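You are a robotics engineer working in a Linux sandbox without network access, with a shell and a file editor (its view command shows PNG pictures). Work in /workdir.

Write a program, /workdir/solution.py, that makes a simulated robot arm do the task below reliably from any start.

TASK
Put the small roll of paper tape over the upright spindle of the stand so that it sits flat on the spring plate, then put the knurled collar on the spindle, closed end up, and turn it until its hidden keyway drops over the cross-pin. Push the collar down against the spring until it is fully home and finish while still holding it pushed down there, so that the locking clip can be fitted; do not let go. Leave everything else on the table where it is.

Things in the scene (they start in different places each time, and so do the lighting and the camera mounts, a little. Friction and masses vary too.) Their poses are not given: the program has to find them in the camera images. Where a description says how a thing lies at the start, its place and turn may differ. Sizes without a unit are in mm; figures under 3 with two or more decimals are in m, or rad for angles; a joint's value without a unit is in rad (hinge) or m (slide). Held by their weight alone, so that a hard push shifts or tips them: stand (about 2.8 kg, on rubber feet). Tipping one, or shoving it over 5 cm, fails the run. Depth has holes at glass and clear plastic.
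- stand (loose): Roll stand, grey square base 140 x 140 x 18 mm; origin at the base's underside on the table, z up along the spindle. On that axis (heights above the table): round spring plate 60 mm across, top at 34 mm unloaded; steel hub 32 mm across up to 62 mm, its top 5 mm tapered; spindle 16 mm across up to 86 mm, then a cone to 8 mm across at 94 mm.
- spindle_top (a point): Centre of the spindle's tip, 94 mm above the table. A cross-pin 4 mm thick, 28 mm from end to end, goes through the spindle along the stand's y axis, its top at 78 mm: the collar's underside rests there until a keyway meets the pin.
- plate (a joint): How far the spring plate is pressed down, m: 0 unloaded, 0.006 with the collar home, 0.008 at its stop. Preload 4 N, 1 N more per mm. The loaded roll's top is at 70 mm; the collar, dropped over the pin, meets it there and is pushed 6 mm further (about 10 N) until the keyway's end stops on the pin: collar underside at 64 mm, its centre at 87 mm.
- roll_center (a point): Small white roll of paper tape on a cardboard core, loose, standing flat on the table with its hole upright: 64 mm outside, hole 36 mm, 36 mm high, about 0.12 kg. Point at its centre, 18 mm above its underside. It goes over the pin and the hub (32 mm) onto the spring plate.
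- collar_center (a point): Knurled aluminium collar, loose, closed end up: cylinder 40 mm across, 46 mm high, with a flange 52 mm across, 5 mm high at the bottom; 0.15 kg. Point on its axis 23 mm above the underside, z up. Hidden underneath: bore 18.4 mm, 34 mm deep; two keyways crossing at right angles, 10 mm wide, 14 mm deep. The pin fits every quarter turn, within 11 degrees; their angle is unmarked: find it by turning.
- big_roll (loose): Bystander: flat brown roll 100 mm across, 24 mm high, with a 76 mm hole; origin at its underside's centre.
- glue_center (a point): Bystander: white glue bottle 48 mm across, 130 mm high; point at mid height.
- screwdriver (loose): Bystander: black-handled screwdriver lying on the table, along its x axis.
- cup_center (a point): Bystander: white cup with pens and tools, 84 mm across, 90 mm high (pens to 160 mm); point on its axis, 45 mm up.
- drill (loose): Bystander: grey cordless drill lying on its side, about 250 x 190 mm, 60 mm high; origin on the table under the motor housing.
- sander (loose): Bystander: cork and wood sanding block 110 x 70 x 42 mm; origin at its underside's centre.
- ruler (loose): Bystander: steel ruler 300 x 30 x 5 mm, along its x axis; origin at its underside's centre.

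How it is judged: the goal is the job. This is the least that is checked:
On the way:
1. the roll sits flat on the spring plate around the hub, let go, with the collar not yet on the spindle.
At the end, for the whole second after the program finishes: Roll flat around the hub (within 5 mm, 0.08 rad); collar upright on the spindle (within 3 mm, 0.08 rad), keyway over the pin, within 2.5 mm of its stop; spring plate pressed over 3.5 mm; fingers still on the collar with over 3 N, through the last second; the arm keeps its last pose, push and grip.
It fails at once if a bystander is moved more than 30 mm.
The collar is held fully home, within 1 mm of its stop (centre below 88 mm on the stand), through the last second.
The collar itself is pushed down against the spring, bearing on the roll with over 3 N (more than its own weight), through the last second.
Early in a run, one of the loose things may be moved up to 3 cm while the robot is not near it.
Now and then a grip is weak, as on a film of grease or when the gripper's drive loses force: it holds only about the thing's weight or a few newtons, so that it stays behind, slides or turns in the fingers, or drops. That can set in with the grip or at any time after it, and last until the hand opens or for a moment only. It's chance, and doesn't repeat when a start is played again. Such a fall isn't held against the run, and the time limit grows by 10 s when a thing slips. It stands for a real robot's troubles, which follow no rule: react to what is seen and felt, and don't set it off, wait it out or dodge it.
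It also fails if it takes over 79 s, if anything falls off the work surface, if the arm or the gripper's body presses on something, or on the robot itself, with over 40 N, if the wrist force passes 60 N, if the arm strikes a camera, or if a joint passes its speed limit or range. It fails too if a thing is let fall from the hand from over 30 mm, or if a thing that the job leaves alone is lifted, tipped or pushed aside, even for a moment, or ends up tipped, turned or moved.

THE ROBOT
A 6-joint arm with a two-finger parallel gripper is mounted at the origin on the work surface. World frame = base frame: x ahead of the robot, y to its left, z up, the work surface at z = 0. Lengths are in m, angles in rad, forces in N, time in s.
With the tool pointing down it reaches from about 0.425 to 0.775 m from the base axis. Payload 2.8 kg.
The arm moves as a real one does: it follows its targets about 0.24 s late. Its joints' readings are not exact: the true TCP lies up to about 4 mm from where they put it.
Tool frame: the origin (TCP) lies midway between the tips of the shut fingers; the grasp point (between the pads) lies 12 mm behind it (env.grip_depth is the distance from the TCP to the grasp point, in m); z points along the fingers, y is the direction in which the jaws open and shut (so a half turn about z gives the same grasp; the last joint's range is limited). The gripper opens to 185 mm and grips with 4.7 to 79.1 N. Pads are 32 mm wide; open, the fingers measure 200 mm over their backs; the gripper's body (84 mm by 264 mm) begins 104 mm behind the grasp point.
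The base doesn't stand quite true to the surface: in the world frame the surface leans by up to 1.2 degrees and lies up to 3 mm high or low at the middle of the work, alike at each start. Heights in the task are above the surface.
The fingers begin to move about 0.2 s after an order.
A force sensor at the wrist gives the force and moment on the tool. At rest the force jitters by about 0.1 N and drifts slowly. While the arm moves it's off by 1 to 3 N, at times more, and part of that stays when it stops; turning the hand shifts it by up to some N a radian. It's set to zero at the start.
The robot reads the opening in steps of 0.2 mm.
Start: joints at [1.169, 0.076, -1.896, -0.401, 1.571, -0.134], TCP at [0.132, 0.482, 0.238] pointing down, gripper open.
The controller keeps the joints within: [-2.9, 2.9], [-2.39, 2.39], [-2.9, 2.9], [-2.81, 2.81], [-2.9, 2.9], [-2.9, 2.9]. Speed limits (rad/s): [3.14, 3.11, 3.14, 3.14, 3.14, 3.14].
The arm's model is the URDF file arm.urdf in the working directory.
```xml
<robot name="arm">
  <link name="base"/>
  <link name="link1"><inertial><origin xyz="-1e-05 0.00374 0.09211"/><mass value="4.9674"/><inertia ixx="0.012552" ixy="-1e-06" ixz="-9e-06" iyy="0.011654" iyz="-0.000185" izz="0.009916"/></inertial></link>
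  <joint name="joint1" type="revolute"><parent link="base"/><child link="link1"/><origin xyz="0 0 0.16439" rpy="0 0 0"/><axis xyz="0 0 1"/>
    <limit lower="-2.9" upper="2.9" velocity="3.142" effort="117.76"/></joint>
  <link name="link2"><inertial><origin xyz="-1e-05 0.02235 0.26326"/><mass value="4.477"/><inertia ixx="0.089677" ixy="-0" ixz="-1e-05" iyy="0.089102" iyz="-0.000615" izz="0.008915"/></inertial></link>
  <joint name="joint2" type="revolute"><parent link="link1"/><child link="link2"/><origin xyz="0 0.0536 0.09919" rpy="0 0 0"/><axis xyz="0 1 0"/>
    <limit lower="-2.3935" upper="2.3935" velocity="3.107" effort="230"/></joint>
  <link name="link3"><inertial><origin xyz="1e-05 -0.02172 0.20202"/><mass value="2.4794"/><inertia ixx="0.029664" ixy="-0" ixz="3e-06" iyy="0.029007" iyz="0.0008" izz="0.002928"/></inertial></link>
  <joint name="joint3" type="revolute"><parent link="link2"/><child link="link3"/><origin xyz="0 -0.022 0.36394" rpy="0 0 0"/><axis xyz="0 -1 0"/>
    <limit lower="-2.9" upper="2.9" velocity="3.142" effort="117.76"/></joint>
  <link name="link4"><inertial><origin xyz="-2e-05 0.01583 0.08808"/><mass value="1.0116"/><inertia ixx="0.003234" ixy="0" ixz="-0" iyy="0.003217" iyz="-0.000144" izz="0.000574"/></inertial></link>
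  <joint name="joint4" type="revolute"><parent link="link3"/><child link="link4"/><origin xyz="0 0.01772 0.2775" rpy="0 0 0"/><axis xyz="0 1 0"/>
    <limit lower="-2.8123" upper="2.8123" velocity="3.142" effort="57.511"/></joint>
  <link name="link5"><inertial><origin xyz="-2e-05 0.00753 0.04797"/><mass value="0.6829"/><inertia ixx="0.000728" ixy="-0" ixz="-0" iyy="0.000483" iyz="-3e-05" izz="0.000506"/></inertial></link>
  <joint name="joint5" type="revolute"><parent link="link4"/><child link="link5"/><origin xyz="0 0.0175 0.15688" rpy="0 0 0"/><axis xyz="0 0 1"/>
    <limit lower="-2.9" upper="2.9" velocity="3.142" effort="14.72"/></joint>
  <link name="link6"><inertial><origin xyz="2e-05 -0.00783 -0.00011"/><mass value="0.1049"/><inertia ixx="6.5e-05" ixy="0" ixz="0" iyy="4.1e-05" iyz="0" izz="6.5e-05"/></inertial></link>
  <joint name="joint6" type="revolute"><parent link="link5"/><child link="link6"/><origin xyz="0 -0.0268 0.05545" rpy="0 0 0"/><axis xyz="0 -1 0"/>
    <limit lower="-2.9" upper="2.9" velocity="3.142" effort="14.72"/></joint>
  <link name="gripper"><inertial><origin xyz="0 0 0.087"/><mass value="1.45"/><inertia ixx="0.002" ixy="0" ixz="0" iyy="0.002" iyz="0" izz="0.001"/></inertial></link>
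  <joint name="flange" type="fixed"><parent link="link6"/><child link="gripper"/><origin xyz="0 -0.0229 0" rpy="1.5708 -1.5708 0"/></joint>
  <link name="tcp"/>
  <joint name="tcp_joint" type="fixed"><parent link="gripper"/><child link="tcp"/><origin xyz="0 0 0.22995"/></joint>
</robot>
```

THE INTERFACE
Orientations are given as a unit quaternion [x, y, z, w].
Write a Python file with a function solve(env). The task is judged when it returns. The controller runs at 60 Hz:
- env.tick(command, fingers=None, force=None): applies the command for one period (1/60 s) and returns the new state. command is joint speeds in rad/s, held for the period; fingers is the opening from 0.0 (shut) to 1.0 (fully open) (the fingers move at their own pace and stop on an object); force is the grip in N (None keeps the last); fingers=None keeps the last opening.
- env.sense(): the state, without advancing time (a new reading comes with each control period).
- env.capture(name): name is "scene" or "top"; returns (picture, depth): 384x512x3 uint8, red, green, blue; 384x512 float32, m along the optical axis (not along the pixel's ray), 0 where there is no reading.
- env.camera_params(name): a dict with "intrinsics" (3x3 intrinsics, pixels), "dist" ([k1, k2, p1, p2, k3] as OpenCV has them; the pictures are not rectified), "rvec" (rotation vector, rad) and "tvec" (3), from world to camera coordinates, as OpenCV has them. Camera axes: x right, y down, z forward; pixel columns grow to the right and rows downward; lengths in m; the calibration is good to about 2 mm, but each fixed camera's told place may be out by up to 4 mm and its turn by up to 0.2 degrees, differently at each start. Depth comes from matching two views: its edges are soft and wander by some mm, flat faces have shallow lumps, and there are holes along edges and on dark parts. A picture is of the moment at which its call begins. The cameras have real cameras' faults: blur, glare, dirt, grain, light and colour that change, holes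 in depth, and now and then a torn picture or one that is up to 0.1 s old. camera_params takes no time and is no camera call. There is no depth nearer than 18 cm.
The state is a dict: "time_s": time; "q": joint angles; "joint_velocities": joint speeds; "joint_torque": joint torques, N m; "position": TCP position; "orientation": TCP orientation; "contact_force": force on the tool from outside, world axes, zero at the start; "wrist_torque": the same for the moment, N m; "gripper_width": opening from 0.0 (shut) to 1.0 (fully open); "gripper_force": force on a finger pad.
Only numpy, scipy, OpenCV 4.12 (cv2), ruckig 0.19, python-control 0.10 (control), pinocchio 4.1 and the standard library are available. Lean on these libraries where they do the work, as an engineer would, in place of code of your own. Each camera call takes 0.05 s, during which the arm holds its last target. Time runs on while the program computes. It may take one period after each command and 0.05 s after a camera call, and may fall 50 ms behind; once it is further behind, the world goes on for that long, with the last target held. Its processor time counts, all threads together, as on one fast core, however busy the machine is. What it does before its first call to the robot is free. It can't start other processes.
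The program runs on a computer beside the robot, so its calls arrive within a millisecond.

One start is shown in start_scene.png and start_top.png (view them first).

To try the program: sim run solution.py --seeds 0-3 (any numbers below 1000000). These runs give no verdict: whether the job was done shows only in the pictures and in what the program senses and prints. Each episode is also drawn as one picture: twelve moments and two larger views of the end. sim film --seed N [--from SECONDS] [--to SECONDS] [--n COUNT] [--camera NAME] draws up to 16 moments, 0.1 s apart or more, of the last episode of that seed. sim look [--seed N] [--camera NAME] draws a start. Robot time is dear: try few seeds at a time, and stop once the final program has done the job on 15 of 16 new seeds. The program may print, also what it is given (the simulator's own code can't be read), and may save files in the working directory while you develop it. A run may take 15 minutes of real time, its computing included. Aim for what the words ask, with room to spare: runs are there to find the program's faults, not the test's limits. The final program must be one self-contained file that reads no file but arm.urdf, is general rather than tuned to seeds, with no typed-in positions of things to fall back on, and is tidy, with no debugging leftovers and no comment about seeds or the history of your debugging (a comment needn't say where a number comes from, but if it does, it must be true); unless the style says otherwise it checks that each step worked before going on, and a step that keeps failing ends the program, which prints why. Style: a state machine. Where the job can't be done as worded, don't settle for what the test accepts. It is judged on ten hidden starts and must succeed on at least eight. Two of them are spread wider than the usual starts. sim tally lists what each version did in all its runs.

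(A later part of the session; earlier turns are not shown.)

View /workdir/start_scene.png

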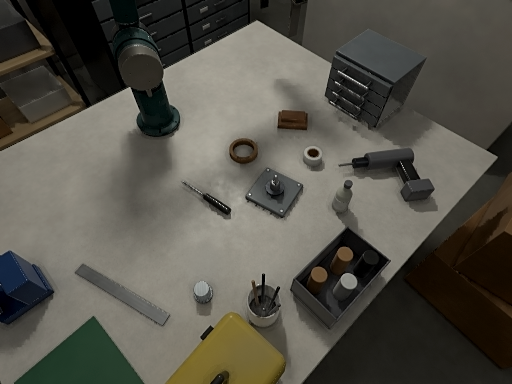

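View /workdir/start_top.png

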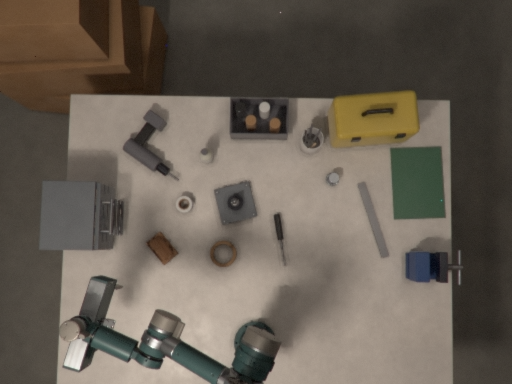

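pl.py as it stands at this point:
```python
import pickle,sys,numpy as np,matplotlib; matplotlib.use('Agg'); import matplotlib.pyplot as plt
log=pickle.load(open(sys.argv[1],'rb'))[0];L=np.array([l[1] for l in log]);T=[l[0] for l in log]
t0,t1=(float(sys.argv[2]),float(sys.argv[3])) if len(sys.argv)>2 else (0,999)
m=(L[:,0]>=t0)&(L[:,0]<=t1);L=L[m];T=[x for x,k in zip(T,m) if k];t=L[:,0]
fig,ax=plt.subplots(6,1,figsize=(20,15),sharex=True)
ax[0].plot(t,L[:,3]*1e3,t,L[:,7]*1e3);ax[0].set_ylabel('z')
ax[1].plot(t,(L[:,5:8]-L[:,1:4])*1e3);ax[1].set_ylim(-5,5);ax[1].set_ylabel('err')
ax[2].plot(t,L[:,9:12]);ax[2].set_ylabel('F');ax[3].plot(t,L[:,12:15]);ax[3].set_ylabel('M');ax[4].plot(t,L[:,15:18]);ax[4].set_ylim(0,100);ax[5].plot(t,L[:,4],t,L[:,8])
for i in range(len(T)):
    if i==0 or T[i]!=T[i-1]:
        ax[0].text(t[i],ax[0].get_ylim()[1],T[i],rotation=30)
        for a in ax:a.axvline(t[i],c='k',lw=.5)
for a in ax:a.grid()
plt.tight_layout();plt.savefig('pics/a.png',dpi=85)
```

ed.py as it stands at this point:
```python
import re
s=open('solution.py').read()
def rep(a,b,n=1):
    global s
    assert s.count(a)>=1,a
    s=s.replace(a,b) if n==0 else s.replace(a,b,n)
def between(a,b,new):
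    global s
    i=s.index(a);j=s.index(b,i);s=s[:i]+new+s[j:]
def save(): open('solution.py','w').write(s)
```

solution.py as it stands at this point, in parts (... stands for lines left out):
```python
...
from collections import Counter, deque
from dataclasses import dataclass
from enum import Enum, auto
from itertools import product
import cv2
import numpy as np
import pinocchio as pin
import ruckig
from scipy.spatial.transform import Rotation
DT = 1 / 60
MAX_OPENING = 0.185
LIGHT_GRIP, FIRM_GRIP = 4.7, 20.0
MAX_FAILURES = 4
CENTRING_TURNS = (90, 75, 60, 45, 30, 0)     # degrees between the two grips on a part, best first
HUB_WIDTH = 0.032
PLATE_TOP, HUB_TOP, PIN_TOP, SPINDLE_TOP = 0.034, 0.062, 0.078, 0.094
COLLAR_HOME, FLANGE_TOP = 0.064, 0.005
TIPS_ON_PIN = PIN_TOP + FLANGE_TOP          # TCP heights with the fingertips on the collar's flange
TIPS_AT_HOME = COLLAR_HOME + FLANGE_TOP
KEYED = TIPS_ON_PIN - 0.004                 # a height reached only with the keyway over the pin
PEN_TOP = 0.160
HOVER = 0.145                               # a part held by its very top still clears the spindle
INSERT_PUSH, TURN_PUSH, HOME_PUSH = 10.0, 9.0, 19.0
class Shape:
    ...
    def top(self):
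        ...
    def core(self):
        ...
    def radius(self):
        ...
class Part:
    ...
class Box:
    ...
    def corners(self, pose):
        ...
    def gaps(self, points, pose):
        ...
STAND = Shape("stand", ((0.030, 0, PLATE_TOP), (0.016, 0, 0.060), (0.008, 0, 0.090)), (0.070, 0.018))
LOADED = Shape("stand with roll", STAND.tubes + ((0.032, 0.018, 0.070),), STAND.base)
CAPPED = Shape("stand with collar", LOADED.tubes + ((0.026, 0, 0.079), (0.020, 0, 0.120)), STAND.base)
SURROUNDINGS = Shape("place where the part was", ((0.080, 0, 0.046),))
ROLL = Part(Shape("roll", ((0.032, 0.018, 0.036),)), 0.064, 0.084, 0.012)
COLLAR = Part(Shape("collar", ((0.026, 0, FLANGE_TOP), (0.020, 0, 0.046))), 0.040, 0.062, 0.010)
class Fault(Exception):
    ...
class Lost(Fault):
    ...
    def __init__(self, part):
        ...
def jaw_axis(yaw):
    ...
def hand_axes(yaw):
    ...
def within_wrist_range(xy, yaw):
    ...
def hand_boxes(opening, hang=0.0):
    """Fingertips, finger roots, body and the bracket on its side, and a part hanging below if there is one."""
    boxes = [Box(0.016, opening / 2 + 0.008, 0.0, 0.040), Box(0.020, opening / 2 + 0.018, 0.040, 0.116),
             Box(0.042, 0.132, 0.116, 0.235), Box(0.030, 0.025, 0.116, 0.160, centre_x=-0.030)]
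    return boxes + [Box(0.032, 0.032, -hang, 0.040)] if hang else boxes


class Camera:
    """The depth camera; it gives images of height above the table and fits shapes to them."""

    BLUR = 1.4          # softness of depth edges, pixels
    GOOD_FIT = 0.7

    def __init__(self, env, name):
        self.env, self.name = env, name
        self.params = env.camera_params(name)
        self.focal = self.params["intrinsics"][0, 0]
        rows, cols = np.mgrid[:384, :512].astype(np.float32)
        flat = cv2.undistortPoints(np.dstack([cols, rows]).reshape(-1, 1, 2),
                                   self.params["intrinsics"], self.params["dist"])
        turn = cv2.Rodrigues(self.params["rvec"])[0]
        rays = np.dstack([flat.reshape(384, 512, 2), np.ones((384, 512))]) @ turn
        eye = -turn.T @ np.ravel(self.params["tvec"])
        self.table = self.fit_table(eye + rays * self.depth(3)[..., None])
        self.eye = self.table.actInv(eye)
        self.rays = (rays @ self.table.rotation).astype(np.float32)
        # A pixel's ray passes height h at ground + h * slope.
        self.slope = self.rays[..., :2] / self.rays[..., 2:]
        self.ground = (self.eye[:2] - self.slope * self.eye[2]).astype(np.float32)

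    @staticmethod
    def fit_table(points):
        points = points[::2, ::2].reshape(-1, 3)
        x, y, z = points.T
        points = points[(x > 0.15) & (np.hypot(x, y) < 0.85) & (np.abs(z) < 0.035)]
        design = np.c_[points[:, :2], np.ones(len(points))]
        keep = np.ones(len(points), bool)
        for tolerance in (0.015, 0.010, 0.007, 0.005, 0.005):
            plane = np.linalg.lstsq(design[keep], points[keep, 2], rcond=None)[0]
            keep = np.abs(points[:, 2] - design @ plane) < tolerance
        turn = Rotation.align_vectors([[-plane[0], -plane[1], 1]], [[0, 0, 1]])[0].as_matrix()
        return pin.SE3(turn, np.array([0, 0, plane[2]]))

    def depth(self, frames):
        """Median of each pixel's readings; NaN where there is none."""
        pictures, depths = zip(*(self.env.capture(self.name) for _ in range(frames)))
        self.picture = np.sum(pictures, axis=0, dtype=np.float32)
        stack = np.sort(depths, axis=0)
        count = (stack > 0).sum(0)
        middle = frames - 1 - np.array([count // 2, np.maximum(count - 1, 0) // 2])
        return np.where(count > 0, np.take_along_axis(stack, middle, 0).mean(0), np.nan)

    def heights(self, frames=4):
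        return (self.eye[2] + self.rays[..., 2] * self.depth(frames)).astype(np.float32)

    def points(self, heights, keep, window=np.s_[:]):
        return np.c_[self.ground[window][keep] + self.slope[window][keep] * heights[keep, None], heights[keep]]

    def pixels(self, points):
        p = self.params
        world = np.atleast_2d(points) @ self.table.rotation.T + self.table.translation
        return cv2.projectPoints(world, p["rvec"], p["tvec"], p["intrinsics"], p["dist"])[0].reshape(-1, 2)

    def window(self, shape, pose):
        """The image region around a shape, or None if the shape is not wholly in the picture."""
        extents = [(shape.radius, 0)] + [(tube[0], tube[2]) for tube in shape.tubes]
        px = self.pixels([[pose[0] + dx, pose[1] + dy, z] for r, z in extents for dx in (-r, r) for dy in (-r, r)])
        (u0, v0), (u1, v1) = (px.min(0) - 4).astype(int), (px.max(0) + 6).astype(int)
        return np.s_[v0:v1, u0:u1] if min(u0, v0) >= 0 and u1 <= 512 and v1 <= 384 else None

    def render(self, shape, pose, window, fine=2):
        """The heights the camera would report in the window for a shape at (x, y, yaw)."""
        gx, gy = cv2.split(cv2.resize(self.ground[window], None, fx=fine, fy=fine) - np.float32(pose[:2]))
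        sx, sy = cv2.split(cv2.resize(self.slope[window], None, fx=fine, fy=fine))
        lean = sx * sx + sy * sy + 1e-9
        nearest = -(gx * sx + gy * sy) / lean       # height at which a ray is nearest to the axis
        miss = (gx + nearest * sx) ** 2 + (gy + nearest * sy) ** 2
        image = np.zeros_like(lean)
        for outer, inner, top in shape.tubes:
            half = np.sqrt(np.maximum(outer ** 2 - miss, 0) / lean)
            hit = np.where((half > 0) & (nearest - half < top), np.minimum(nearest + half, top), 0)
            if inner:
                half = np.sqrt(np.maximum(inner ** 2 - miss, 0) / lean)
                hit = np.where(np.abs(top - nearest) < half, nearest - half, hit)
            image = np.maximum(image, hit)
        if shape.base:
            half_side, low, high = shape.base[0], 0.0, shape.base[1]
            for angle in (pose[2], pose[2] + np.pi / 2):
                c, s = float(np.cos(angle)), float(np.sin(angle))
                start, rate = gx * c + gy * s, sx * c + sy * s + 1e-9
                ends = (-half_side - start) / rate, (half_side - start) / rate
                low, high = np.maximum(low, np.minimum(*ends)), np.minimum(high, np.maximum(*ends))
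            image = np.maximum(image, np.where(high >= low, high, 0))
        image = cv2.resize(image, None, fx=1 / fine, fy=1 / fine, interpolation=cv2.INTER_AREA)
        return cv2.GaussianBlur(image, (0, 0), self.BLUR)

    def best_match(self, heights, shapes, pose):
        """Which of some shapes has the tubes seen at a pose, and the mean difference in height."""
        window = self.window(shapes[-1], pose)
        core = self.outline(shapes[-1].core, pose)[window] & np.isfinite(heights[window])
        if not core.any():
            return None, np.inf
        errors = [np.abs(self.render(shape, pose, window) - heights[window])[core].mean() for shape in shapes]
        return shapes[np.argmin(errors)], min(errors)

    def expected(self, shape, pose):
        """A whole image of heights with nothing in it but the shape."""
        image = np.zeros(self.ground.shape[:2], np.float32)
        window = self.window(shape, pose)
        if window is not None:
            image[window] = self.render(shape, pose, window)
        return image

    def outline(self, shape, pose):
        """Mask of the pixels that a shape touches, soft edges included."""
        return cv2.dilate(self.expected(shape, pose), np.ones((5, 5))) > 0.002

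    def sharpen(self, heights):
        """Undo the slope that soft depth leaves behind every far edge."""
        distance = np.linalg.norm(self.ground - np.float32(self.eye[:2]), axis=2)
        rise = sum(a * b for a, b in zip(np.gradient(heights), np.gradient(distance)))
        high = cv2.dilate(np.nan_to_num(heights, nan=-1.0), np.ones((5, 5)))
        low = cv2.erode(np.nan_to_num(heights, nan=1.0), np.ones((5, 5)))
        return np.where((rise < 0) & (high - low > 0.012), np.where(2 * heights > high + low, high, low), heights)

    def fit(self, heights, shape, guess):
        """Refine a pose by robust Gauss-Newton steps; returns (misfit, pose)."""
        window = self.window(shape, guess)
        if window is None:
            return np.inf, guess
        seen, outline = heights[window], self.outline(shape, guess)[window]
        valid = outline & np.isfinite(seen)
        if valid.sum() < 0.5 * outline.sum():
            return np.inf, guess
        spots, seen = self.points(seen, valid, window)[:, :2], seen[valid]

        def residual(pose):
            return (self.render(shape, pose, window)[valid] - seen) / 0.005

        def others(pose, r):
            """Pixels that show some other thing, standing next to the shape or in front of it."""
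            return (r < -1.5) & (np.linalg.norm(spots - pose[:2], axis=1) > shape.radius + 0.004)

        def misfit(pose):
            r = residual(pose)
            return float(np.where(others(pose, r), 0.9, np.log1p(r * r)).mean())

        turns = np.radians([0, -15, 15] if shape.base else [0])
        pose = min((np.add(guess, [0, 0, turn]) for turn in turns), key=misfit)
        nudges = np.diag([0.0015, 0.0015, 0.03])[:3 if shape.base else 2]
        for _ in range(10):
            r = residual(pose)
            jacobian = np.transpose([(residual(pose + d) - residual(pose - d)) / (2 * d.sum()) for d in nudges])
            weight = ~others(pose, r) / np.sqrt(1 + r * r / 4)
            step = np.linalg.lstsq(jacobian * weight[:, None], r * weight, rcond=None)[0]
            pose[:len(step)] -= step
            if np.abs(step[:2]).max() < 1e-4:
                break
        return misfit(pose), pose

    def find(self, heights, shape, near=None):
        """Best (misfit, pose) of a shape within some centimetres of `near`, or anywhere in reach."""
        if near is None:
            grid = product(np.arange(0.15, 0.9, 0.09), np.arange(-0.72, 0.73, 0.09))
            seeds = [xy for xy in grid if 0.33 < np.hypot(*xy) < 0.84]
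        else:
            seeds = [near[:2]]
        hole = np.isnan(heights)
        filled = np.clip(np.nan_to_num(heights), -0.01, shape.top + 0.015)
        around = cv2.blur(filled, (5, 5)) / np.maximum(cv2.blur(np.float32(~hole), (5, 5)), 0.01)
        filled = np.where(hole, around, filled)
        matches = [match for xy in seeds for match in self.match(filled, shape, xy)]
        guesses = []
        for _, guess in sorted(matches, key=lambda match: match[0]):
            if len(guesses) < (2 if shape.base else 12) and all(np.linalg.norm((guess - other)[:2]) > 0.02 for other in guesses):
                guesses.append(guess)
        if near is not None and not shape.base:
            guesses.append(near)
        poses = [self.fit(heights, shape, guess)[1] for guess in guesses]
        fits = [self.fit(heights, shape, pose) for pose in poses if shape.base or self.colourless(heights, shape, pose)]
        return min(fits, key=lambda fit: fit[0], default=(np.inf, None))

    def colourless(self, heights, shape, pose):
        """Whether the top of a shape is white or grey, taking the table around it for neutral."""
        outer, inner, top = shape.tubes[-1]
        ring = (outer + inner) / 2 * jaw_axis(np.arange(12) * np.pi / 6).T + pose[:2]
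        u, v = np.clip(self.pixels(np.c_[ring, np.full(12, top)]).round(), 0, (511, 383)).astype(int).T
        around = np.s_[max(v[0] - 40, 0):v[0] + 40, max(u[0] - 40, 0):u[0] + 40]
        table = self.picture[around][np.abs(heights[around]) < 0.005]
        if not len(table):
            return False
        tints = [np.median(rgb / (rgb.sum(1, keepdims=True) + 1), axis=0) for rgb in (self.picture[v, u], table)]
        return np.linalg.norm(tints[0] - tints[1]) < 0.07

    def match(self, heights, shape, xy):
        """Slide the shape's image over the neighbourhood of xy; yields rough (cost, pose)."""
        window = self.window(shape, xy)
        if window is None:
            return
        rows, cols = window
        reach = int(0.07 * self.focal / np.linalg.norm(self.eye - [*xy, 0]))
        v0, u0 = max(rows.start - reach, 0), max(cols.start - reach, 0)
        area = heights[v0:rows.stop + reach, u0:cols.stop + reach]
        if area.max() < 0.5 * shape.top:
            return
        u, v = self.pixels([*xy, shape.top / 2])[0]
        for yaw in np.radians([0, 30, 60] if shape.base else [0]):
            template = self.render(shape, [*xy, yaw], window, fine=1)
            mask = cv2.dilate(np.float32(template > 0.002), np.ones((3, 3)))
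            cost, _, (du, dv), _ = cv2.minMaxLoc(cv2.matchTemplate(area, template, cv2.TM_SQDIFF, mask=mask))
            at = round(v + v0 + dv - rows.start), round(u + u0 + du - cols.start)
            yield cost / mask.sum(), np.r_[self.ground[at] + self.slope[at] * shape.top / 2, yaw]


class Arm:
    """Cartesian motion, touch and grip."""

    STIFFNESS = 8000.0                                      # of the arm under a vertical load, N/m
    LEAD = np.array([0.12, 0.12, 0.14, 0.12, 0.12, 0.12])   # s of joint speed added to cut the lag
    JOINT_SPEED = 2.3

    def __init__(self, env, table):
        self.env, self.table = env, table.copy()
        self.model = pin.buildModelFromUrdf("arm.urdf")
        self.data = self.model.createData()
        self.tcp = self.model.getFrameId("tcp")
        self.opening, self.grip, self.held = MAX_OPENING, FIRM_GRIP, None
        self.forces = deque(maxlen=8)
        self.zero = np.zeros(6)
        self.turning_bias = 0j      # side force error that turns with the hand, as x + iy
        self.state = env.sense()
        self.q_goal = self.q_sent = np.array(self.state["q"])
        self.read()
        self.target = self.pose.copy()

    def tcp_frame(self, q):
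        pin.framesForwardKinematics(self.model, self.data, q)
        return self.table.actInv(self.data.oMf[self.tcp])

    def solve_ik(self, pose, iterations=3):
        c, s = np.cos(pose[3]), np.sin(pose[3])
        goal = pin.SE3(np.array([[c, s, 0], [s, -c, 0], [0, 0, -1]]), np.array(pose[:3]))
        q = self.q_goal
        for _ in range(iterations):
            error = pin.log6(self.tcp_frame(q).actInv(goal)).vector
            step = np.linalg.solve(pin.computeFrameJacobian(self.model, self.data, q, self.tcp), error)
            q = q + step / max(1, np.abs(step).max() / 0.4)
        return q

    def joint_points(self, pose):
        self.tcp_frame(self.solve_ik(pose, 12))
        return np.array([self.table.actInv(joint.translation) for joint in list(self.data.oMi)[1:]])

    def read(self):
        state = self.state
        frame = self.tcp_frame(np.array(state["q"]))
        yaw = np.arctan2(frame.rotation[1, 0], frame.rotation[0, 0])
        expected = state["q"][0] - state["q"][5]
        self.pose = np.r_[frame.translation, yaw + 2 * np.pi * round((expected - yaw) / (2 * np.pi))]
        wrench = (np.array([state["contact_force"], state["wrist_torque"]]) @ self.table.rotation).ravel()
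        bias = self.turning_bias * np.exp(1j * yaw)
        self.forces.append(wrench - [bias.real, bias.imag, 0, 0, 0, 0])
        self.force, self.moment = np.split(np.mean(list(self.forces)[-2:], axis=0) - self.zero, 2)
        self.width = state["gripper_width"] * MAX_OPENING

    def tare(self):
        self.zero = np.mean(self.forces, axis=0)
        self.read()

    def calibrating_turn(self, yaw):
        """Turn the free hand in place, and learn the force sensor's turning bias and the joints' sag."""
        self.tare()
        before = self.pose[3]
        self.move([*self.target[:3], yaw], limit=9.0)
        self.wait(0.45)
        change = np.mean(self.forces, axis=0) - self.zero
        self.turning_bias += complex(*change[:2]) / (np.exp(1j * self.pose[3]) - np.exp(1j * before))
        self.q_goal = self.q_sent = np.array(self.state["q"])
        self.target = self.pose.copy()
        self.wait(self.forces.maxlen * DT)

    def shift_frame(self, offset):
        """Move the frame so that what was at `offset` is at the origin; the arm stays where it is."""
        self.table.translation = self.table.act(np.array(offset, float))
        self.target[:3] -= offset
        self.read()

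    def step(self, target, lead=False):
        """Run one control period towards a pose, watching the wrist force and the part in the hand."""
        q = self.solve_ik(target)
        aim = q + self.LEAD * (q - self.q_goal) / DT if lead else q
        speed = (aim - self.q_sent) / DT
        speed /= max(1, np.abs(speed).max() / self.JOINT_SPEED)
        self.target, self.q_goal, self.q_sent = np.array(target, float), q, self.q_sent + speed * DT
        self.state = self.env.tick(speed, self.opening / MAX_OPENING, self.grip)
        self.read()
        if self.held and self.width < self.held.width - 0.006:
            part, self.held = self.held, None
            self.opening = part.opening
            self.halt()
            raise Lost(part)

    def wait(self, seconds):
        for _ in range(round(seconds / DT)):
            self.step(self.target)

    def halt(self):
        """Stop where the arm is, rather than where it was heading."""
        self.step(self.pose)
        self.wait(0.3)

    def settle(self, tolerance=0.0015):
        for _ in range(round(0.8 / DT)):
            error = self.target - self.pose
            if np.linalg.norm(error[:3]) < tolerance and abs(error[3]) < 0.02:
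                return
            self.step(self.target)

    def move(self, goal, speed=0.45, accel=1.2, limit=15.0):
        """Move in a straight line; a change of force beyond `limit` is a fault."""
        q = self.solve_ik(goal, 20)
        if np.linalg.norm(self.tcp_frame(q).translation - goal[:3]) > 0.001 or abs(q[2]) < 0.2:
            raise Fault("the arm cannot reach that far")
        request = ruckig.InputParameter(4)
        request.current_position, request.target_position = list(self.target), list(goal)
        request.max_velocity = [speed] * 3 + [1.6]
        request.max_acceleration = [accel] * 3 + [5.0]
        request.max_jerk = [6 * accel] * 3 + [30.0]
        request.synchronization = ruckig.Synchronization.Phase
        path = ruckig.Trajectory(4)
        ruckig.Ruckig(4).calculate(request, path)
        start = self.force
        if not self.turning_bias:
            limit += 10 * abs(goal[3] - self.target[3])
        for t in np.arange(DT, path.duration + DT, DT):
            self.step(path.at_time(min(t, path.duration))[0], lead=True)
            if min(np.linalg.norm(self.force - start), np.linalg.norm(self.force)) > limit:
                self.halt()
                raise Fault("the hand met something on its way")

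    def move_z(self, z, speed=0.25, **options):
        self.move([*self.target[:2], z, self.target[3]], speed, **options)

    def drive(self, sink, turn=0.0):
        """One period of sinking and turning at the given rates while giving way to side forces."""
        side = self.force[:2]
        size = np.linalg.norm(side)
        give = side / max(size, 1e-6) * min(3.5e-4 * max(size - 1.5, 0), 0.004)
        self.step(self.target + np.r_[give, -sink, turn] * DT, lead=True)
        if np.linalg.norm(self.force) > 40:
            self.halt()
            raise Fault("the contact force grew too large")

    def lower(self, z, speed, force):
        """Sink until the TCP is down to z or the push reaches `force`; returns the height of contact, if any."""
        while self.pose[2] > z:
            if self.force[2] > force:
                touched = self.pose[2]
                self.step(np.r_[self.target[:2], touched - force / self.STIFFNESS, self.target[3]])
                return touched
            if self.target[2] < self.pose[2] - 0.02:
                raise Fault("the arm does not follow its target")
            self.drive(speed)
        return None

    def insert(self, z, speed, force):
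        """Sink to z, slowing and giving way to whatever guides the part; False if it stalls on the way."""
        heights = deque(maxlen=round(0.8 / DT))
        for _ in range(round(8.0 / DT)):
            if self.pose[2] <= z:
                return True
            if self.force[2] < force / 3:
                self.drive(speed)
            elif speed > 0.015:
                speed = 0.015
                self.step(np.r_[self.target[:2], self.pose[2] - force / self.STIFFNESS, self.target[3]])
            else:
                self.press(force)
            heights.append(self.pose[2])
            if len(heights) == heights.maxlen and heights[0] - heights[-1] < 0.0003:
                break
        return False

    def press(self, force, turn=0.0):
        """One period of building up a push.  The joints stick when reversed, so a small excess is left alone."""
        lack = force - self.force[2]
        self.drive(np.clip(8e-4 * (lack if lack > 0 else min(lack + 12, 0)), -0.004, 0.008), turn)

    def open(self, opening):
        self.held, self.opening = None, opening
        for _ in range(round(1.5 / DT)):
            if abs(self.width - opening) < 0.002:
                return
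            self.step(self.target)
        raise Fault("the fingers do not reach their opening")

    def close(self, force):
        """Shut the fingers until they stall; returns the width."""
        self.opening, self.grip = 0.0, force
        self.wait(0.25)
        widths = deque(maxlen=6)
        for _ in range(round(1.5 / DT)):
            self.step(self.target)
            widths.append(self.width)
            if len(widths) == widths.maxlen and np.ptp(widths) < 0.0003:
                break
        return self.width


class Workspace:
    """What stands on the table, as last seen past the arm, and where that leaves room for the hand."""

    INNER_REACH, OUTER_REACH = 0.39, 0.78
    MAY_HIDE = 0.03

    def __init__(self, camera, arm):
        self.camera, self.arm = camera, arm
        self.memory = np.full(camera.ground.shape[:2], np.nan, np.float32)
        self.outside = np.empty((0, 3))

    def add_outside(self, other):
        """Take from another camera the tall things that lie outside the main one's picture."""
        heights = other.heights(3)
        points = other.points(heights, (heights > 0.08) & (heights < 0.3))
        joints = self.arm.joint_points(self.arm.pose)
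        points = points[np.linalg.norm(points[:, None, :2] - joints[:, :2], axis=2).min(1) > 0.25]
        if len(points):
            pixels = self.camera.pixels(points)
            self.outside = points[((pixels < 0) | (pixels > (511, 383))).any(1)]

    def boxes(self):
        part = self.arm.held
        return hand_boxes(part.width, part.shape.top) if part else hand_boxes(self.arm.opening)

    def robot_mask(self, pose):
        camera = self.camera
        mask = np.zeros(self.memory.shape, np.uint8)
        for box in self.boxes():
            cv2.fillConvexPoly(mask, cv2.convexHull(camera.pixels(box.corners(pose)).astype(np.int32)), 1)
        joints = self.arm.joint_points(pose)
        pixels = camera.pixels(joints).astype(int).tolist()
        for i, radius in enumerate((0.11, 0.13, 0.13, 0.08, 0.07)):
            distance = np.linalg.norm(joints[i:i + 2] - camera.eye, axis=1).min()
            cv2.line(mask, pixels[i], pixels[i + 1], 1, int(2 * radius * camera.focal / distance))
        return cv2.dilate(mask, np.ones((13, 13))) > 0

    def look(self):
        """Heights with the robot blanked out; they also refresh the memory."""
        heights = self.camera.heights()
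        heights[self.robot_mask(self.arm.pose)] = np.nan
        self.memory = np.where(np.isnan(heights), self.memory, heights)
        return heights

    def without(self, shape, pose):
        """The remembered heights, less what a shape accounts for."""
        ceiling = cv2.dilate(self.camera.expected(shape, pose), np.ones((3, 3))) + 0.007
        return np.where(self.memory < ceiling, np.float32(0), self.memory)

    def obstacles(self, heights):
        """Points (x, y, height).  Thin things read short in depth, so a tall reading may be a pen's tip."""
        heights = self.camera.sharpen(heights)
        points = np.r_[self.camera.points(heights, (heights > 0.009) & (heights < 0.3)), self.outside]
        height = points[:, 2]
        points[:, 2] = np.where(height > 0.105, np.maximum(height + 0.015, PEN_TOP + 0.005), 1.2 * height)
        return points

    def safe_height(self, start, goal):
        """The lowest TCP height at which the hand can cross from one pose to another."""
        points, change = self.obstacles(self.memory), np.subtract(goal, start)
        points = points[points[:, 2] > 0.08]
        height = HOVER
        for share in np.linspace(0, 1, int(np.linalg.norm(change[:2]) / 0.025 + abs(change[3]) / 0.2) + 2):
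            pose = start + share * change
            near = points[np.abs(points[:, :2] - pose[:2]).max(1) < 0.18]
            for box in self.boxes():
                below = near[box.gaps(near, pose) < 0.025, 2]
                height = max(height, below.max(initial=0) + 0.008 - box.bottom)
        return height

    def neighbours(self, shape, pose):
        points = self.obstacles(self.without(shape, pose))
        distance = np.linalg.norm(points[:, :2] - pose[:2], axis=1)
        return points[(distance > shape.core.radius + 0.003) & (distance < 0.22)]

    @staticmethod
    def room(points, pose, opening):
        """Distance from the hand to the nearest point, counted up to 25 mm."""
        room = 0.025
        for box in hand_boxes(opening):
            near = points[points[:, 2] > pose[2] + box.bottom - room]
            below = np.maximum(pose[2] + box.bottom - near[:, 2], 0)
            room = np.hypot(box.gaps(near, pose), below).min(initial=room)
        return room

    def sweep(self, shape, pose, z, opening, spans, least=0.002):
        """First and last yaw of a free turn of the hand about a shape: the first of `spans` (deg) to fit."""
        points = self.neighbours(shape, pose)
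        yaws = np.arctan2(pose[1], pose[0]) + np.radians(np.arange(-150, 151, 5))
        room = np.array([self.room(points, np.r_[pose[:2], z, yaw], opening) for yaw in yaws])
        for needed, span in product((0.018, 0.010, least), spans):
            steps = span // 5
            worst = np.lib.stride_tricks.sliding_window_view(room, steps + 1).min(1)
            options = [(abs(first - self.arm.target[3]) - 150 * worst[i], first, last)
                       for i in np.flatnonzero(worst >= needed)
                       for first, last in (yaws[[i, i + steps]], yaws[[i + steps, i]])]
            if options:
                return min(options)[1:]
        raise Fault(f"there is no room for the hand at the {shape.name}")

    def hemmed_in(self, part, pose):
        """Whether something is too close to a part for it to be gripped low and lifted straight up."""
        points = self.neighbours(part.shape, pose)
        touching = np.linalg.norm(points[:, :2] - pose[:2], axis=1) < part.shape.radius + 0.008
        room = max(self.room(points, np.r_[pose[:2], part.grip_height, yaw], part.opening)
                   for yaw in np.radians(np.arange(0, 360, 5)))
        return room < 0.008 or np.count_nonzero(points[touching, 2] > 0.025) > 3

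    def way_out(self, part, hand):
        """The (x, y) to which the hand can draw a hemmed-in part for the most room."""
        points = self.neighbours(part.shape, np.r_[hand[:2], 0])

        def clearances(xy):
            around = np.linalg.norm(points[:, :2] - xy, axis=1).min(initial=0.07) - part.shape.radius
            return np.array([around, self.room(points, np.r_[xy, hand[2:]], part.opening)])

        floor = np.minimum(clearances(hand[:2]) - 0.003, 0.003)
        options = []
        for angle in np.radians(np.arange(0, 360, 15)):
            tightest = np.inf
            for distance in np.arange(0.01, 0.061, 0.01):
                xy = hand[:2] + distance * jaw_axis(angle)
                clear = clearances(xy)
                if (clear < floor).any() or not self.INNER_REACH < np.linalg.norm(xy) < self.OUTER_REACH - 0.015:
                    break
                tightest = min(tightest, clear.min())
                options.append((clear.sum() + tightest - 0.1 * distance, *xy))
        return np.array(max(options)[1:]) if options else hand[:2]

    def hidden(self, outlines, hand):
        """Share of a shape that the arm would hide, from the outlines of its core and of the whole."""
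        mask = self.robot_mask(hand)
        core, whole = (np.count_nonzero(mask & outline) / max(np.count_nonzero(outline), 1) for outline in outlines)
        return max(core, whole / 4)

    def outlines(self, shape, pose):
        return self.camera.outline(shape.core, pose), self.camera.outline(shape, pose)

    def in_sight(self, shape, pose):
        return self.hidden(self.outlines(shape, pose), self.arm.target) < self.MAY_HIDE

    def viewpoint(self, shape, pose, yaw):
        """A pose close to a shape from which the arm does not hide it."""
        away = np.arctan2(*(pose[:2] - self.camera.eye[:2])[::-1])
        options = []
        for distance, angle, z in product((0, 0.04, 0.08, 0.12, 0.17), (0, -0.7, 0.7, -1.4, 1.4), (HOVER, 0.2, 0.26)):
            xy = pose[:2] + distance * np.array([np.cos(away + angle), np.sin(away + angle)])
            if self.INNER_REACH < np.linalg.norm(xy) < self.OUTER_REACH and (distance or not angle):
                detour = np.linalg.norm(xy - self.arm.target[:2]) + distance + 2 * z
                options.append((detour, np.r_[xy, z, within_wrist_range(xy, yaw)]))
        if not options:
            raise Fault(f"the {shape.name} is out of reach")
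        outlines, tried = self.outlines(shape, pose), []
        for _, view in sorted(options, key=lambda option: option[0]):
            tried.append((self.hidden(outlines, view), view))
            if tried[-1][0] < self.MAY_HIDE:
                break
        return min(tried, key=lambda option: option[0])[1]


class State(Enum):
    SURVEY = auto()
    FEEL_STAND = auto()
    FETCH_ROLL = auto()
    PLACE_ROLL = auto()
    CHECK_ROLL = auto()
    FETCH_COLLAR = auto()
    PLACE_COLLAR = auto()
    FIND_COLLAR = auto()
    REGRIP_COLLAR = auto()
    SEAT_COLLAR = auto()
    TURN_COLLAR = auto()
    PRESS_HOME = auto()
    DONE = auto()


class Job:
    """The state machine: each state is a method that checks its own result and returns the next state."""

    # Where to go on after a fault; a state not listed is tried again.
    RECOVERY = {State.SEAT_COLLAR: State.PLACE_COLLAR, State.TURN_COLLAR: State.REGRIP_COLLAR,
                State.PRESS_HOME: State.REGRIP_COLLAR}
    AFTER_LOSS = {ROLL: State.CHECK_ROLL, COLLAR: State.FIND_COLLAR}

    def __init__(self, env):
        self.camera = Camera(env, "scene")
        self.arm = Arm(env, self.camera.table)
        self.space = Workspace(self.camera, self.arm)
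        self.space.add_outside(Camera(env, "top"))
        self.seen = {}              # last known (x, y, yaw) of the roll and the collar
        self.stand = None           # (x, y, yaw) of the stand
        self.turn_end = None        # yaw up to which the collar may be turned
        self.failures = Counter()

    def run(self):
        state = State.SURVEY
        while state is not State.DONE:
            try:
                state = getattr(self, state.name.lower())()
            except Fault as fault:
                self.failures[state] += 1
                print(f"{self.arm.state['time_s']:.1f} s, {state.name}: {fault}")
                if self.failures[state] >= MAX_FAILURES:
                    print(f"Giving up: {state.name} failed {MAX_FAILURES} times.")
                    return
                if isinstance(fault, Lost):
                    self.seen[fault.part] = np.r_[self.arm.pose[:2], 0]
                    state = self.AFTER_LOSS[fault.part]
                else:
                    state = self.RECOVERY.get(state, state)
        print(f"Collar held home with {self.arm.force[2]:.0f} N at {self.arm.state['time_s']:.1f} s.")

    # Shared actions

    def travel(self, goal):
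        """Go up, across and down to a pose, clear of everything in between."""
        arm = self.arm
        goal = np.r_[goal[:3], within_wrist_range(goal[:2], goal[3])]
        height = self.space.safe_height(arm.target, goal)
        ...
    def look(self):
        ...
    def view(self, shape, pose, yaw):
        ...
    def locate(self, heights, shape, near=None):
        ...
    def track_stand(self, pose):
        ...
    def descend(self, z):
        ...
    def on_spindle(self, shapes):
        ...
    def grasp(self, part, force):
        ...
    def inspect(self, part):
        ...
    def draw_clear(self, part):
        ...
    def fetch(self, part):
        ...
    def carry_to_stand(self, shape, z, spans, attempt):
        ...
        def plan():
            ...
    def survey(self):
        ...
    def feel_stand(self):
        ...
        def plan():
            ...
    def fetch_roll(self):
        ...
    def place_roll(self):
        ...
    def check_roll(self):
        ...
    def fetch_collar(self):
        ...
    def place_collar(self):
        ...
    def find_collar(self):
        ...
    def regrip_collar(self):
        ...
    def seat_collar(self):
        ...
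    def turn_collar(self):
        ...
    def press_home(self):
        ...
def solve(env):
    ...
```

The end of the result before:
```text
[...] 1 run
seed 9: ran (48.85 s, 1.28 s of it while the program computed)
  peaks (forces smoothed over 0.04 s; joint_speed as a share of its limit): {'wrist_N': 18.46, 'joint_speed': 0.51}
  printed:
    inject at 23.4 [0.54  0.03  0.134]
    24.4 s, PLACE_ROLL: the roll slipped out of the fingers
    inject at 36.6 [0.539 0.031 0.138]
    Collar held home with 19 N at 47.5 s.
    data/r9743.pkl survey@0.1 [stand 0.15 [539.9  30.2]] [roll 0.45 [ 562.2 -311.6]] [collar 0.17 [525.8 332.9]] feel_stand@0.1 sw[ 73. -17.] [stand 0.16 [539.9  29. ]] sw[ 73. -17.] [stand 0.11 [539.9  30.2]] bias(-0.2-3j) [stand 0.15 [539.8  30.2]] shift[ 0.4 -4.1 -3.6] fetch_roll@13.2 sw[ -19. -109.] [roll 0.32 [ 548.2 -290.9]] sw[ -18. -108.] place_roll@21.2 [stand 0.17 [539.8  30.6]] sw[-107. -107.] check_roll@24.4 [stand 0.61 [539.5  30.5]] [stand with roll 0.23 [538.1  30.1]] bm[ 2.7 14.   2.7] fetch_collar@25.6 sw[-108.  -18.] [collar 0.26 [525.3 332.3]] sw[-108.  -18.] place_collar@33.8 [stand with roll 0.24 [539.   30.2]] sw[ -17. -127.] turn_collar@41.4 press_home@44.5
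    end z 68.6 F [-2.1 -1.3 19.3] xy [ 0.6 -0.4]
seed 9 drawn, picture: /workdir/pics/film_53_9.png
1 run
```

```bash
cd /workdir; python pl.py data/r9743.pkl 35 48
```

View /workdir/pics/a.png

View /workdir/pics/film_52_6.png

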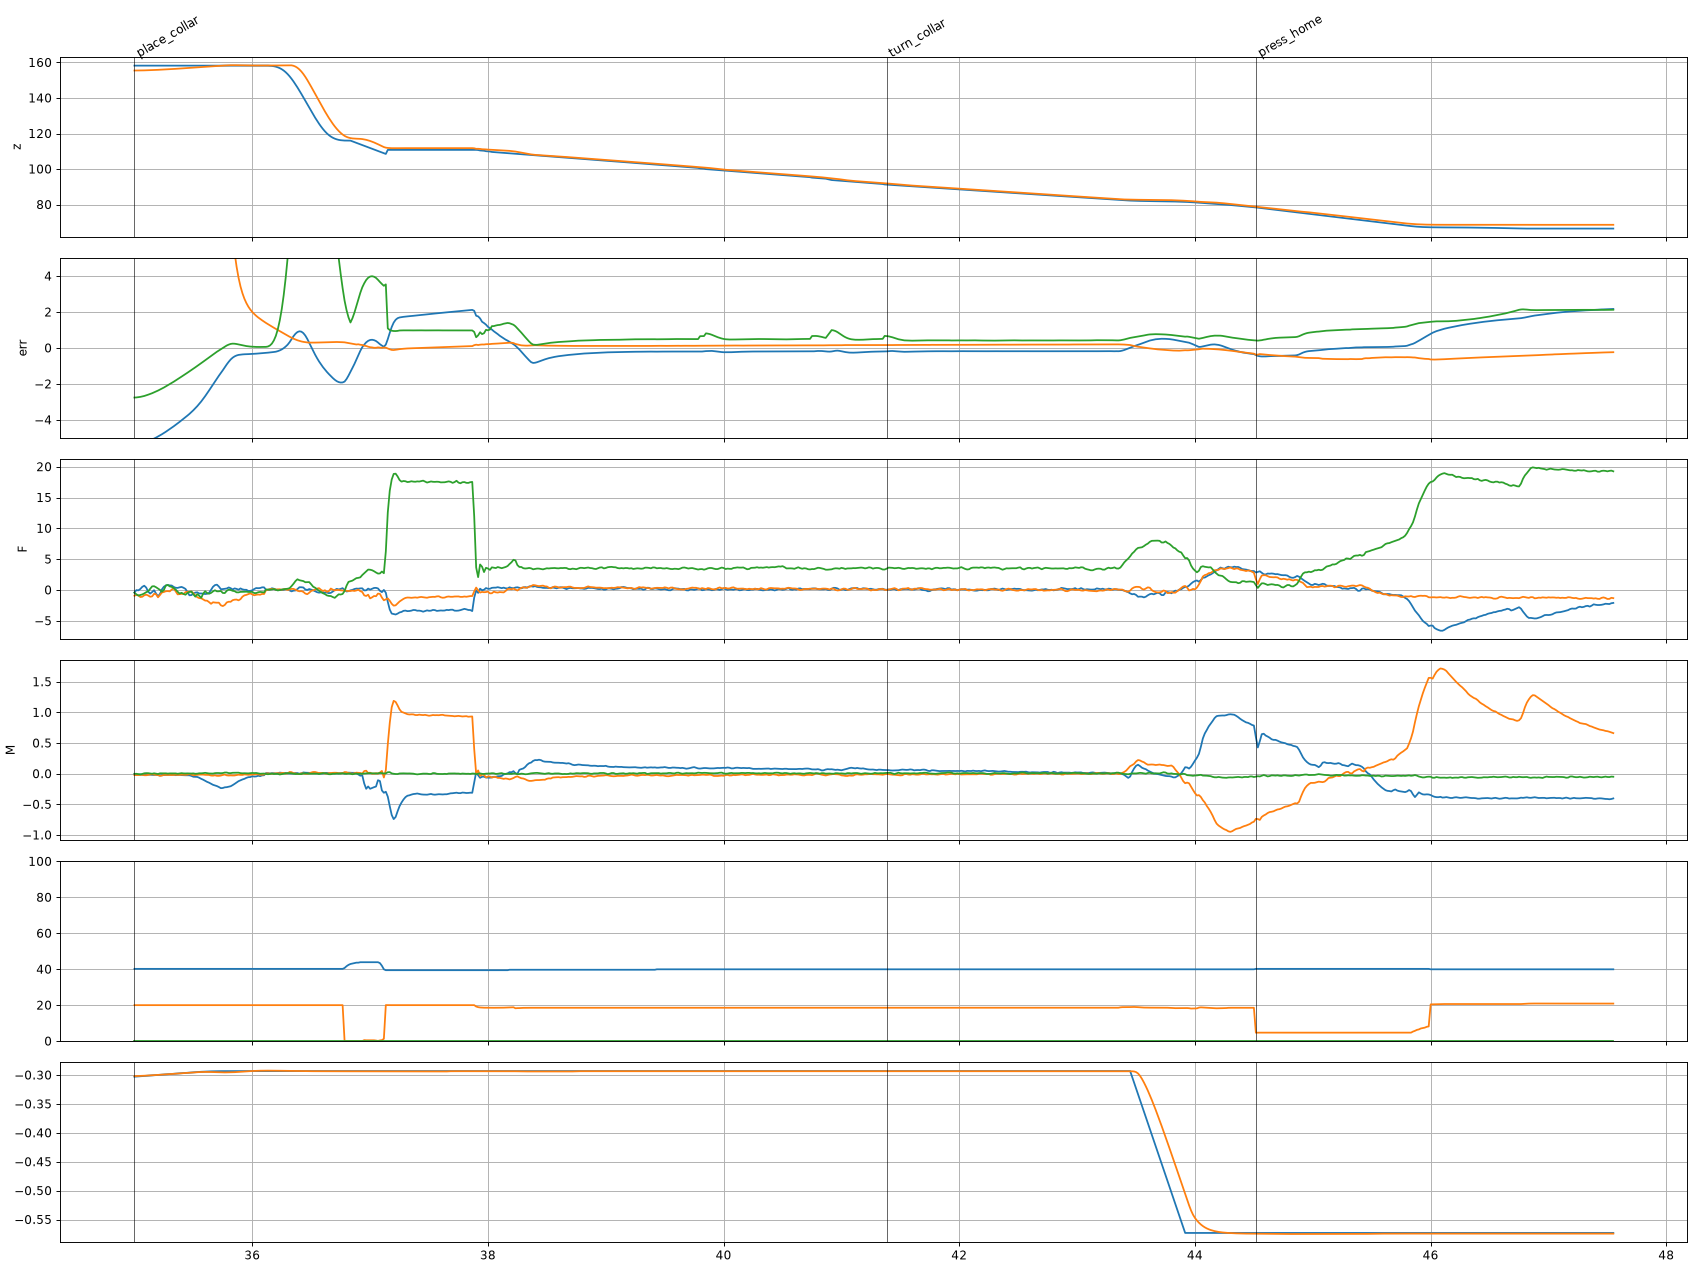

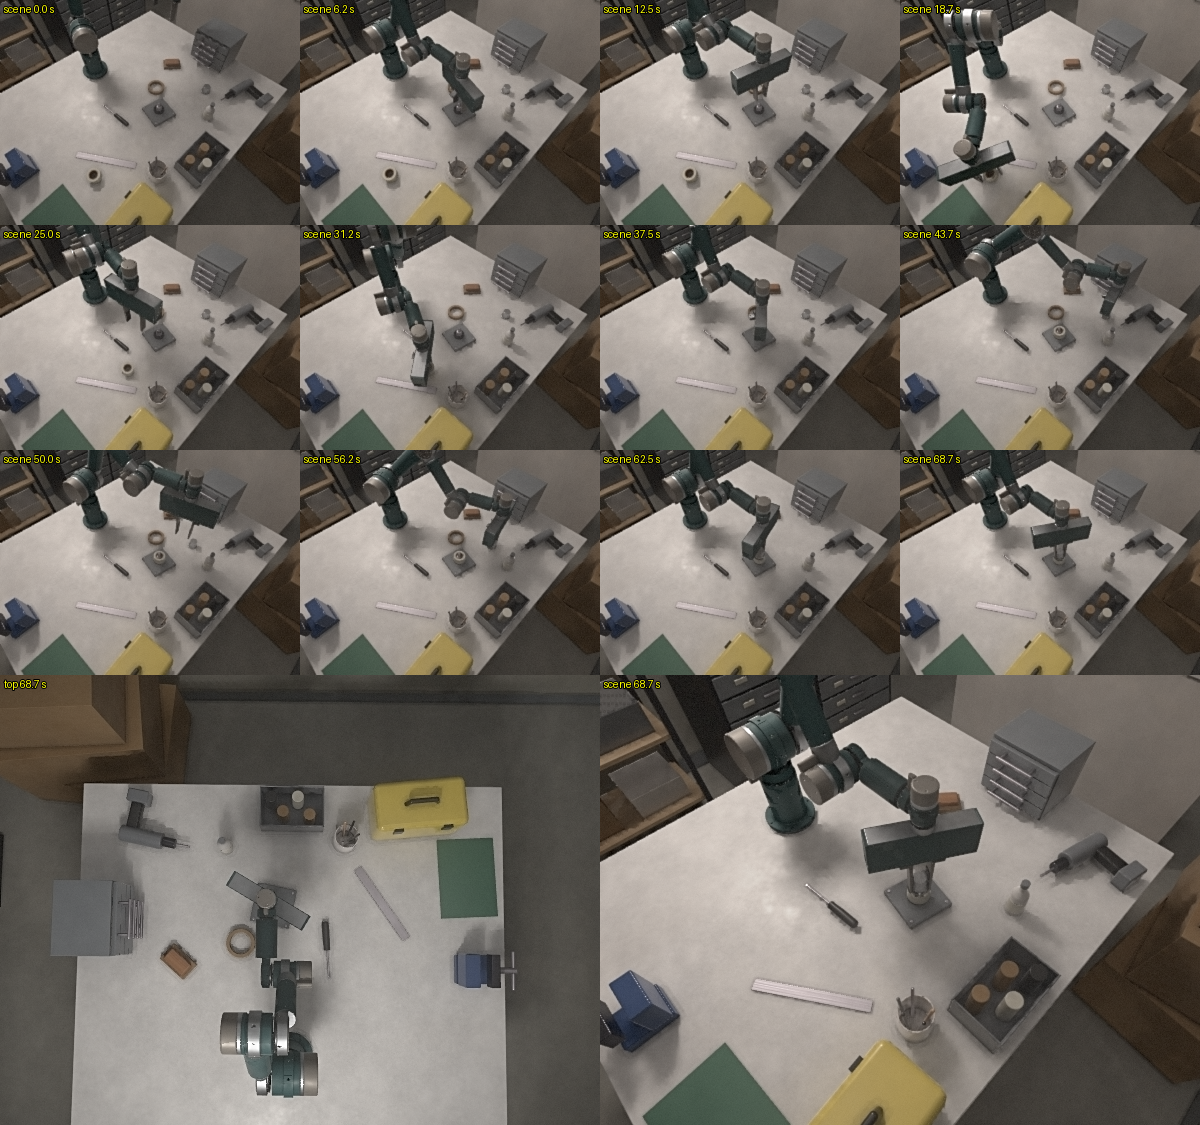

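```bash
cd /workdir; cat > e11.py <<'E'
from ed import *
rep("    AFTER_LOSS = {ROLL: State.CHECK_ROLL, COLLAR: State.FIND_COLLAR}\n","")
rep('''                if isinstance(fault, Lost):
                    self.seen[fault.part] = np.r_[self.arm.pose[:2], 0]
                    state = self.AFTER_LOSS[fault.part]
                else:
                    state = self.RECOVERY.get(state, state)
''','''                state = self.after_loss(fault.part) if isinstance(fault, Lost) else self.RECOVERY.get(state, state)
''')
rep('''    # Shared actions
''','''    def after_loss(self, part):
        """A part that slipped lies about below the hand; over the stand, it may have landed on the spindle."""
        self.seen[part] = np.r_[self.arm.pose[:2], 0]
        if np.linalg.norm(self.arm.pose[:2] - self.stand[:2]) < 0.1:
            return State.CHECK_ROLL if part is ROLL else State.FIND_COLLAR
        return State.FETCH_ROLL if part is ROLL else State.FETCH_COLLAR

    # Shared actions
''')
save()
E
python e11.py
mk(){ cat solution.py dbg_tail.py > $1; echo "INJ=$2" >> $1; cat inj_tail.py >> $1; }
mk inj1.py "[('fetch_roll',lambda t,r:r[16]>15,.068,.9),('place_collar',lambda t,r:t>1.2 and np.hypot(r[1]-r[5],r[2]-r[6])<.015,.046,.5)]"
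mk inj2.py "[('place_roll',lambda t,r:t>.5,.0655,.06),('place_collar',lambda t,r:t>.5,.0415,.06),('turn_collar',lambda t,r:t>0,.056,4.5)]"
sim run inj1.py --seeds 10; sim run inj2.py --seeds 12
```

```text
seed 10: ran (56.38 s, 1.97 s of it while the program computed)
  peaks (forces smoothed over 0.04 s; joint_speed as a share of its limit): {'wrist_N': 20.74, 'joint_speed': 0.53}
  printed:
    inject at 20.5 [0.419 0.275 0.012]
    22.0 s, FETCH_ROLL: the roll slipped out of the fingers
    inject at 46.9 [ 0.637 -0.058  0.17 ]
    48.1 s, PLACE_COLLAR: the collar slipped out of the fingers
    Collar held home with 21 N at 55.1 s.
    data/r5290.pkl survey@0.1 [stand 0.25 [638.7 -44.9]] [roll 0.33 [418.3 276.2]] [collar 0.36 [ 635.2 -251.6]] feel_stand@0.1 sw[ -4. -94.] [stand 0.26 [638.7 -45. ]] sw[ -4. -94.] [stand 0.21 [638.8 -44.6]] bias(-0.1+2.1j) [stand 0.24 [638.6 -43.5]] shift[-3.8 -5.  -1.4] fetch_roll@13.7 sw[-92.  -2.] [roll 0.29 [418.6 275.6]] sw[-92.  -2.] fetch_roll@22.0 sw[ -2. -92.] [roll 0.31 [416.9 275.8]] sw[ -2. -92.] place_roll@29.4 [stand 0.28 [639.5 -44.1]] sw[-94. -94.] check_roll@35.4 [stand 0.69 [639.5 -43.1]] [stand with roll 0.28 [639.1 -43.4]] bm[ 3.  15.7  3. ] fetch_collar@36.8 sw[-92.  -2.] [collar 0.31 [ 621.4 -240.9]] sw[-6. 24.] place_collar@45.2 [stand with roll 0.32 [639.3 -43.1]] sw[ 11. -99.] find_collar@48.1 [stand with roll 0.65 [638.6 -42.4]] [stand with collar 0.40 [640.  -43.6]] bm[ 4.5 13.   4.5] regrip_collar@48.8 sw[ 11. -99.] seat_collar@52.0 turn_collar@52.8 press_home@52.8
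    end z 68.6 F [-3.7  0.7 20.9] xy [ 1.1 -0.2]
seed 10 drawn, picture: /workdir/pics/film_54_10.png
1 run
seed 12: ran (7.17 s, 1.25 s of it while the program computed)
  peaks (forces smoothed over 0.04 s; joint_speed as a share of its limit): {'wrist_N': 2.45, 'joint_speed': 0.41}
  printed:
    5.5 s, FEEL_STAND: the stand has just been moved
    5.5 s, FEEL_STAND: there is no room for the hand at the stand
    5.5 s, FEEL_STAND: there is no room for the hand at the stand
    5.5 s, FEEL_STAND: there is no room for the hand at the stand
    Giving up: FEEL_STAND failed 4 times.
    data/r0330.pkl survey@0.1 [stand 0.16 [620.8 109.8]] [roll 0.32 [657.9 274.3]] [collar 0.22 [ 609.3 -213.4]] feel_stand@0.1 sw[ 75. -15.] [stand 0.15 [620.3 110.4]] sw[ 75. -15.] [stand 0.12 [639.7 120.4]] feel_stand@5.5 feel_stand@5.5 feel_stand@5.5
    end z 115.9 F [-0.6  0.  -1.3] xy [-20.5  -9.9]
seed 12 drawn, picture: /workdir/pics/film_55_12.png
1 run
```

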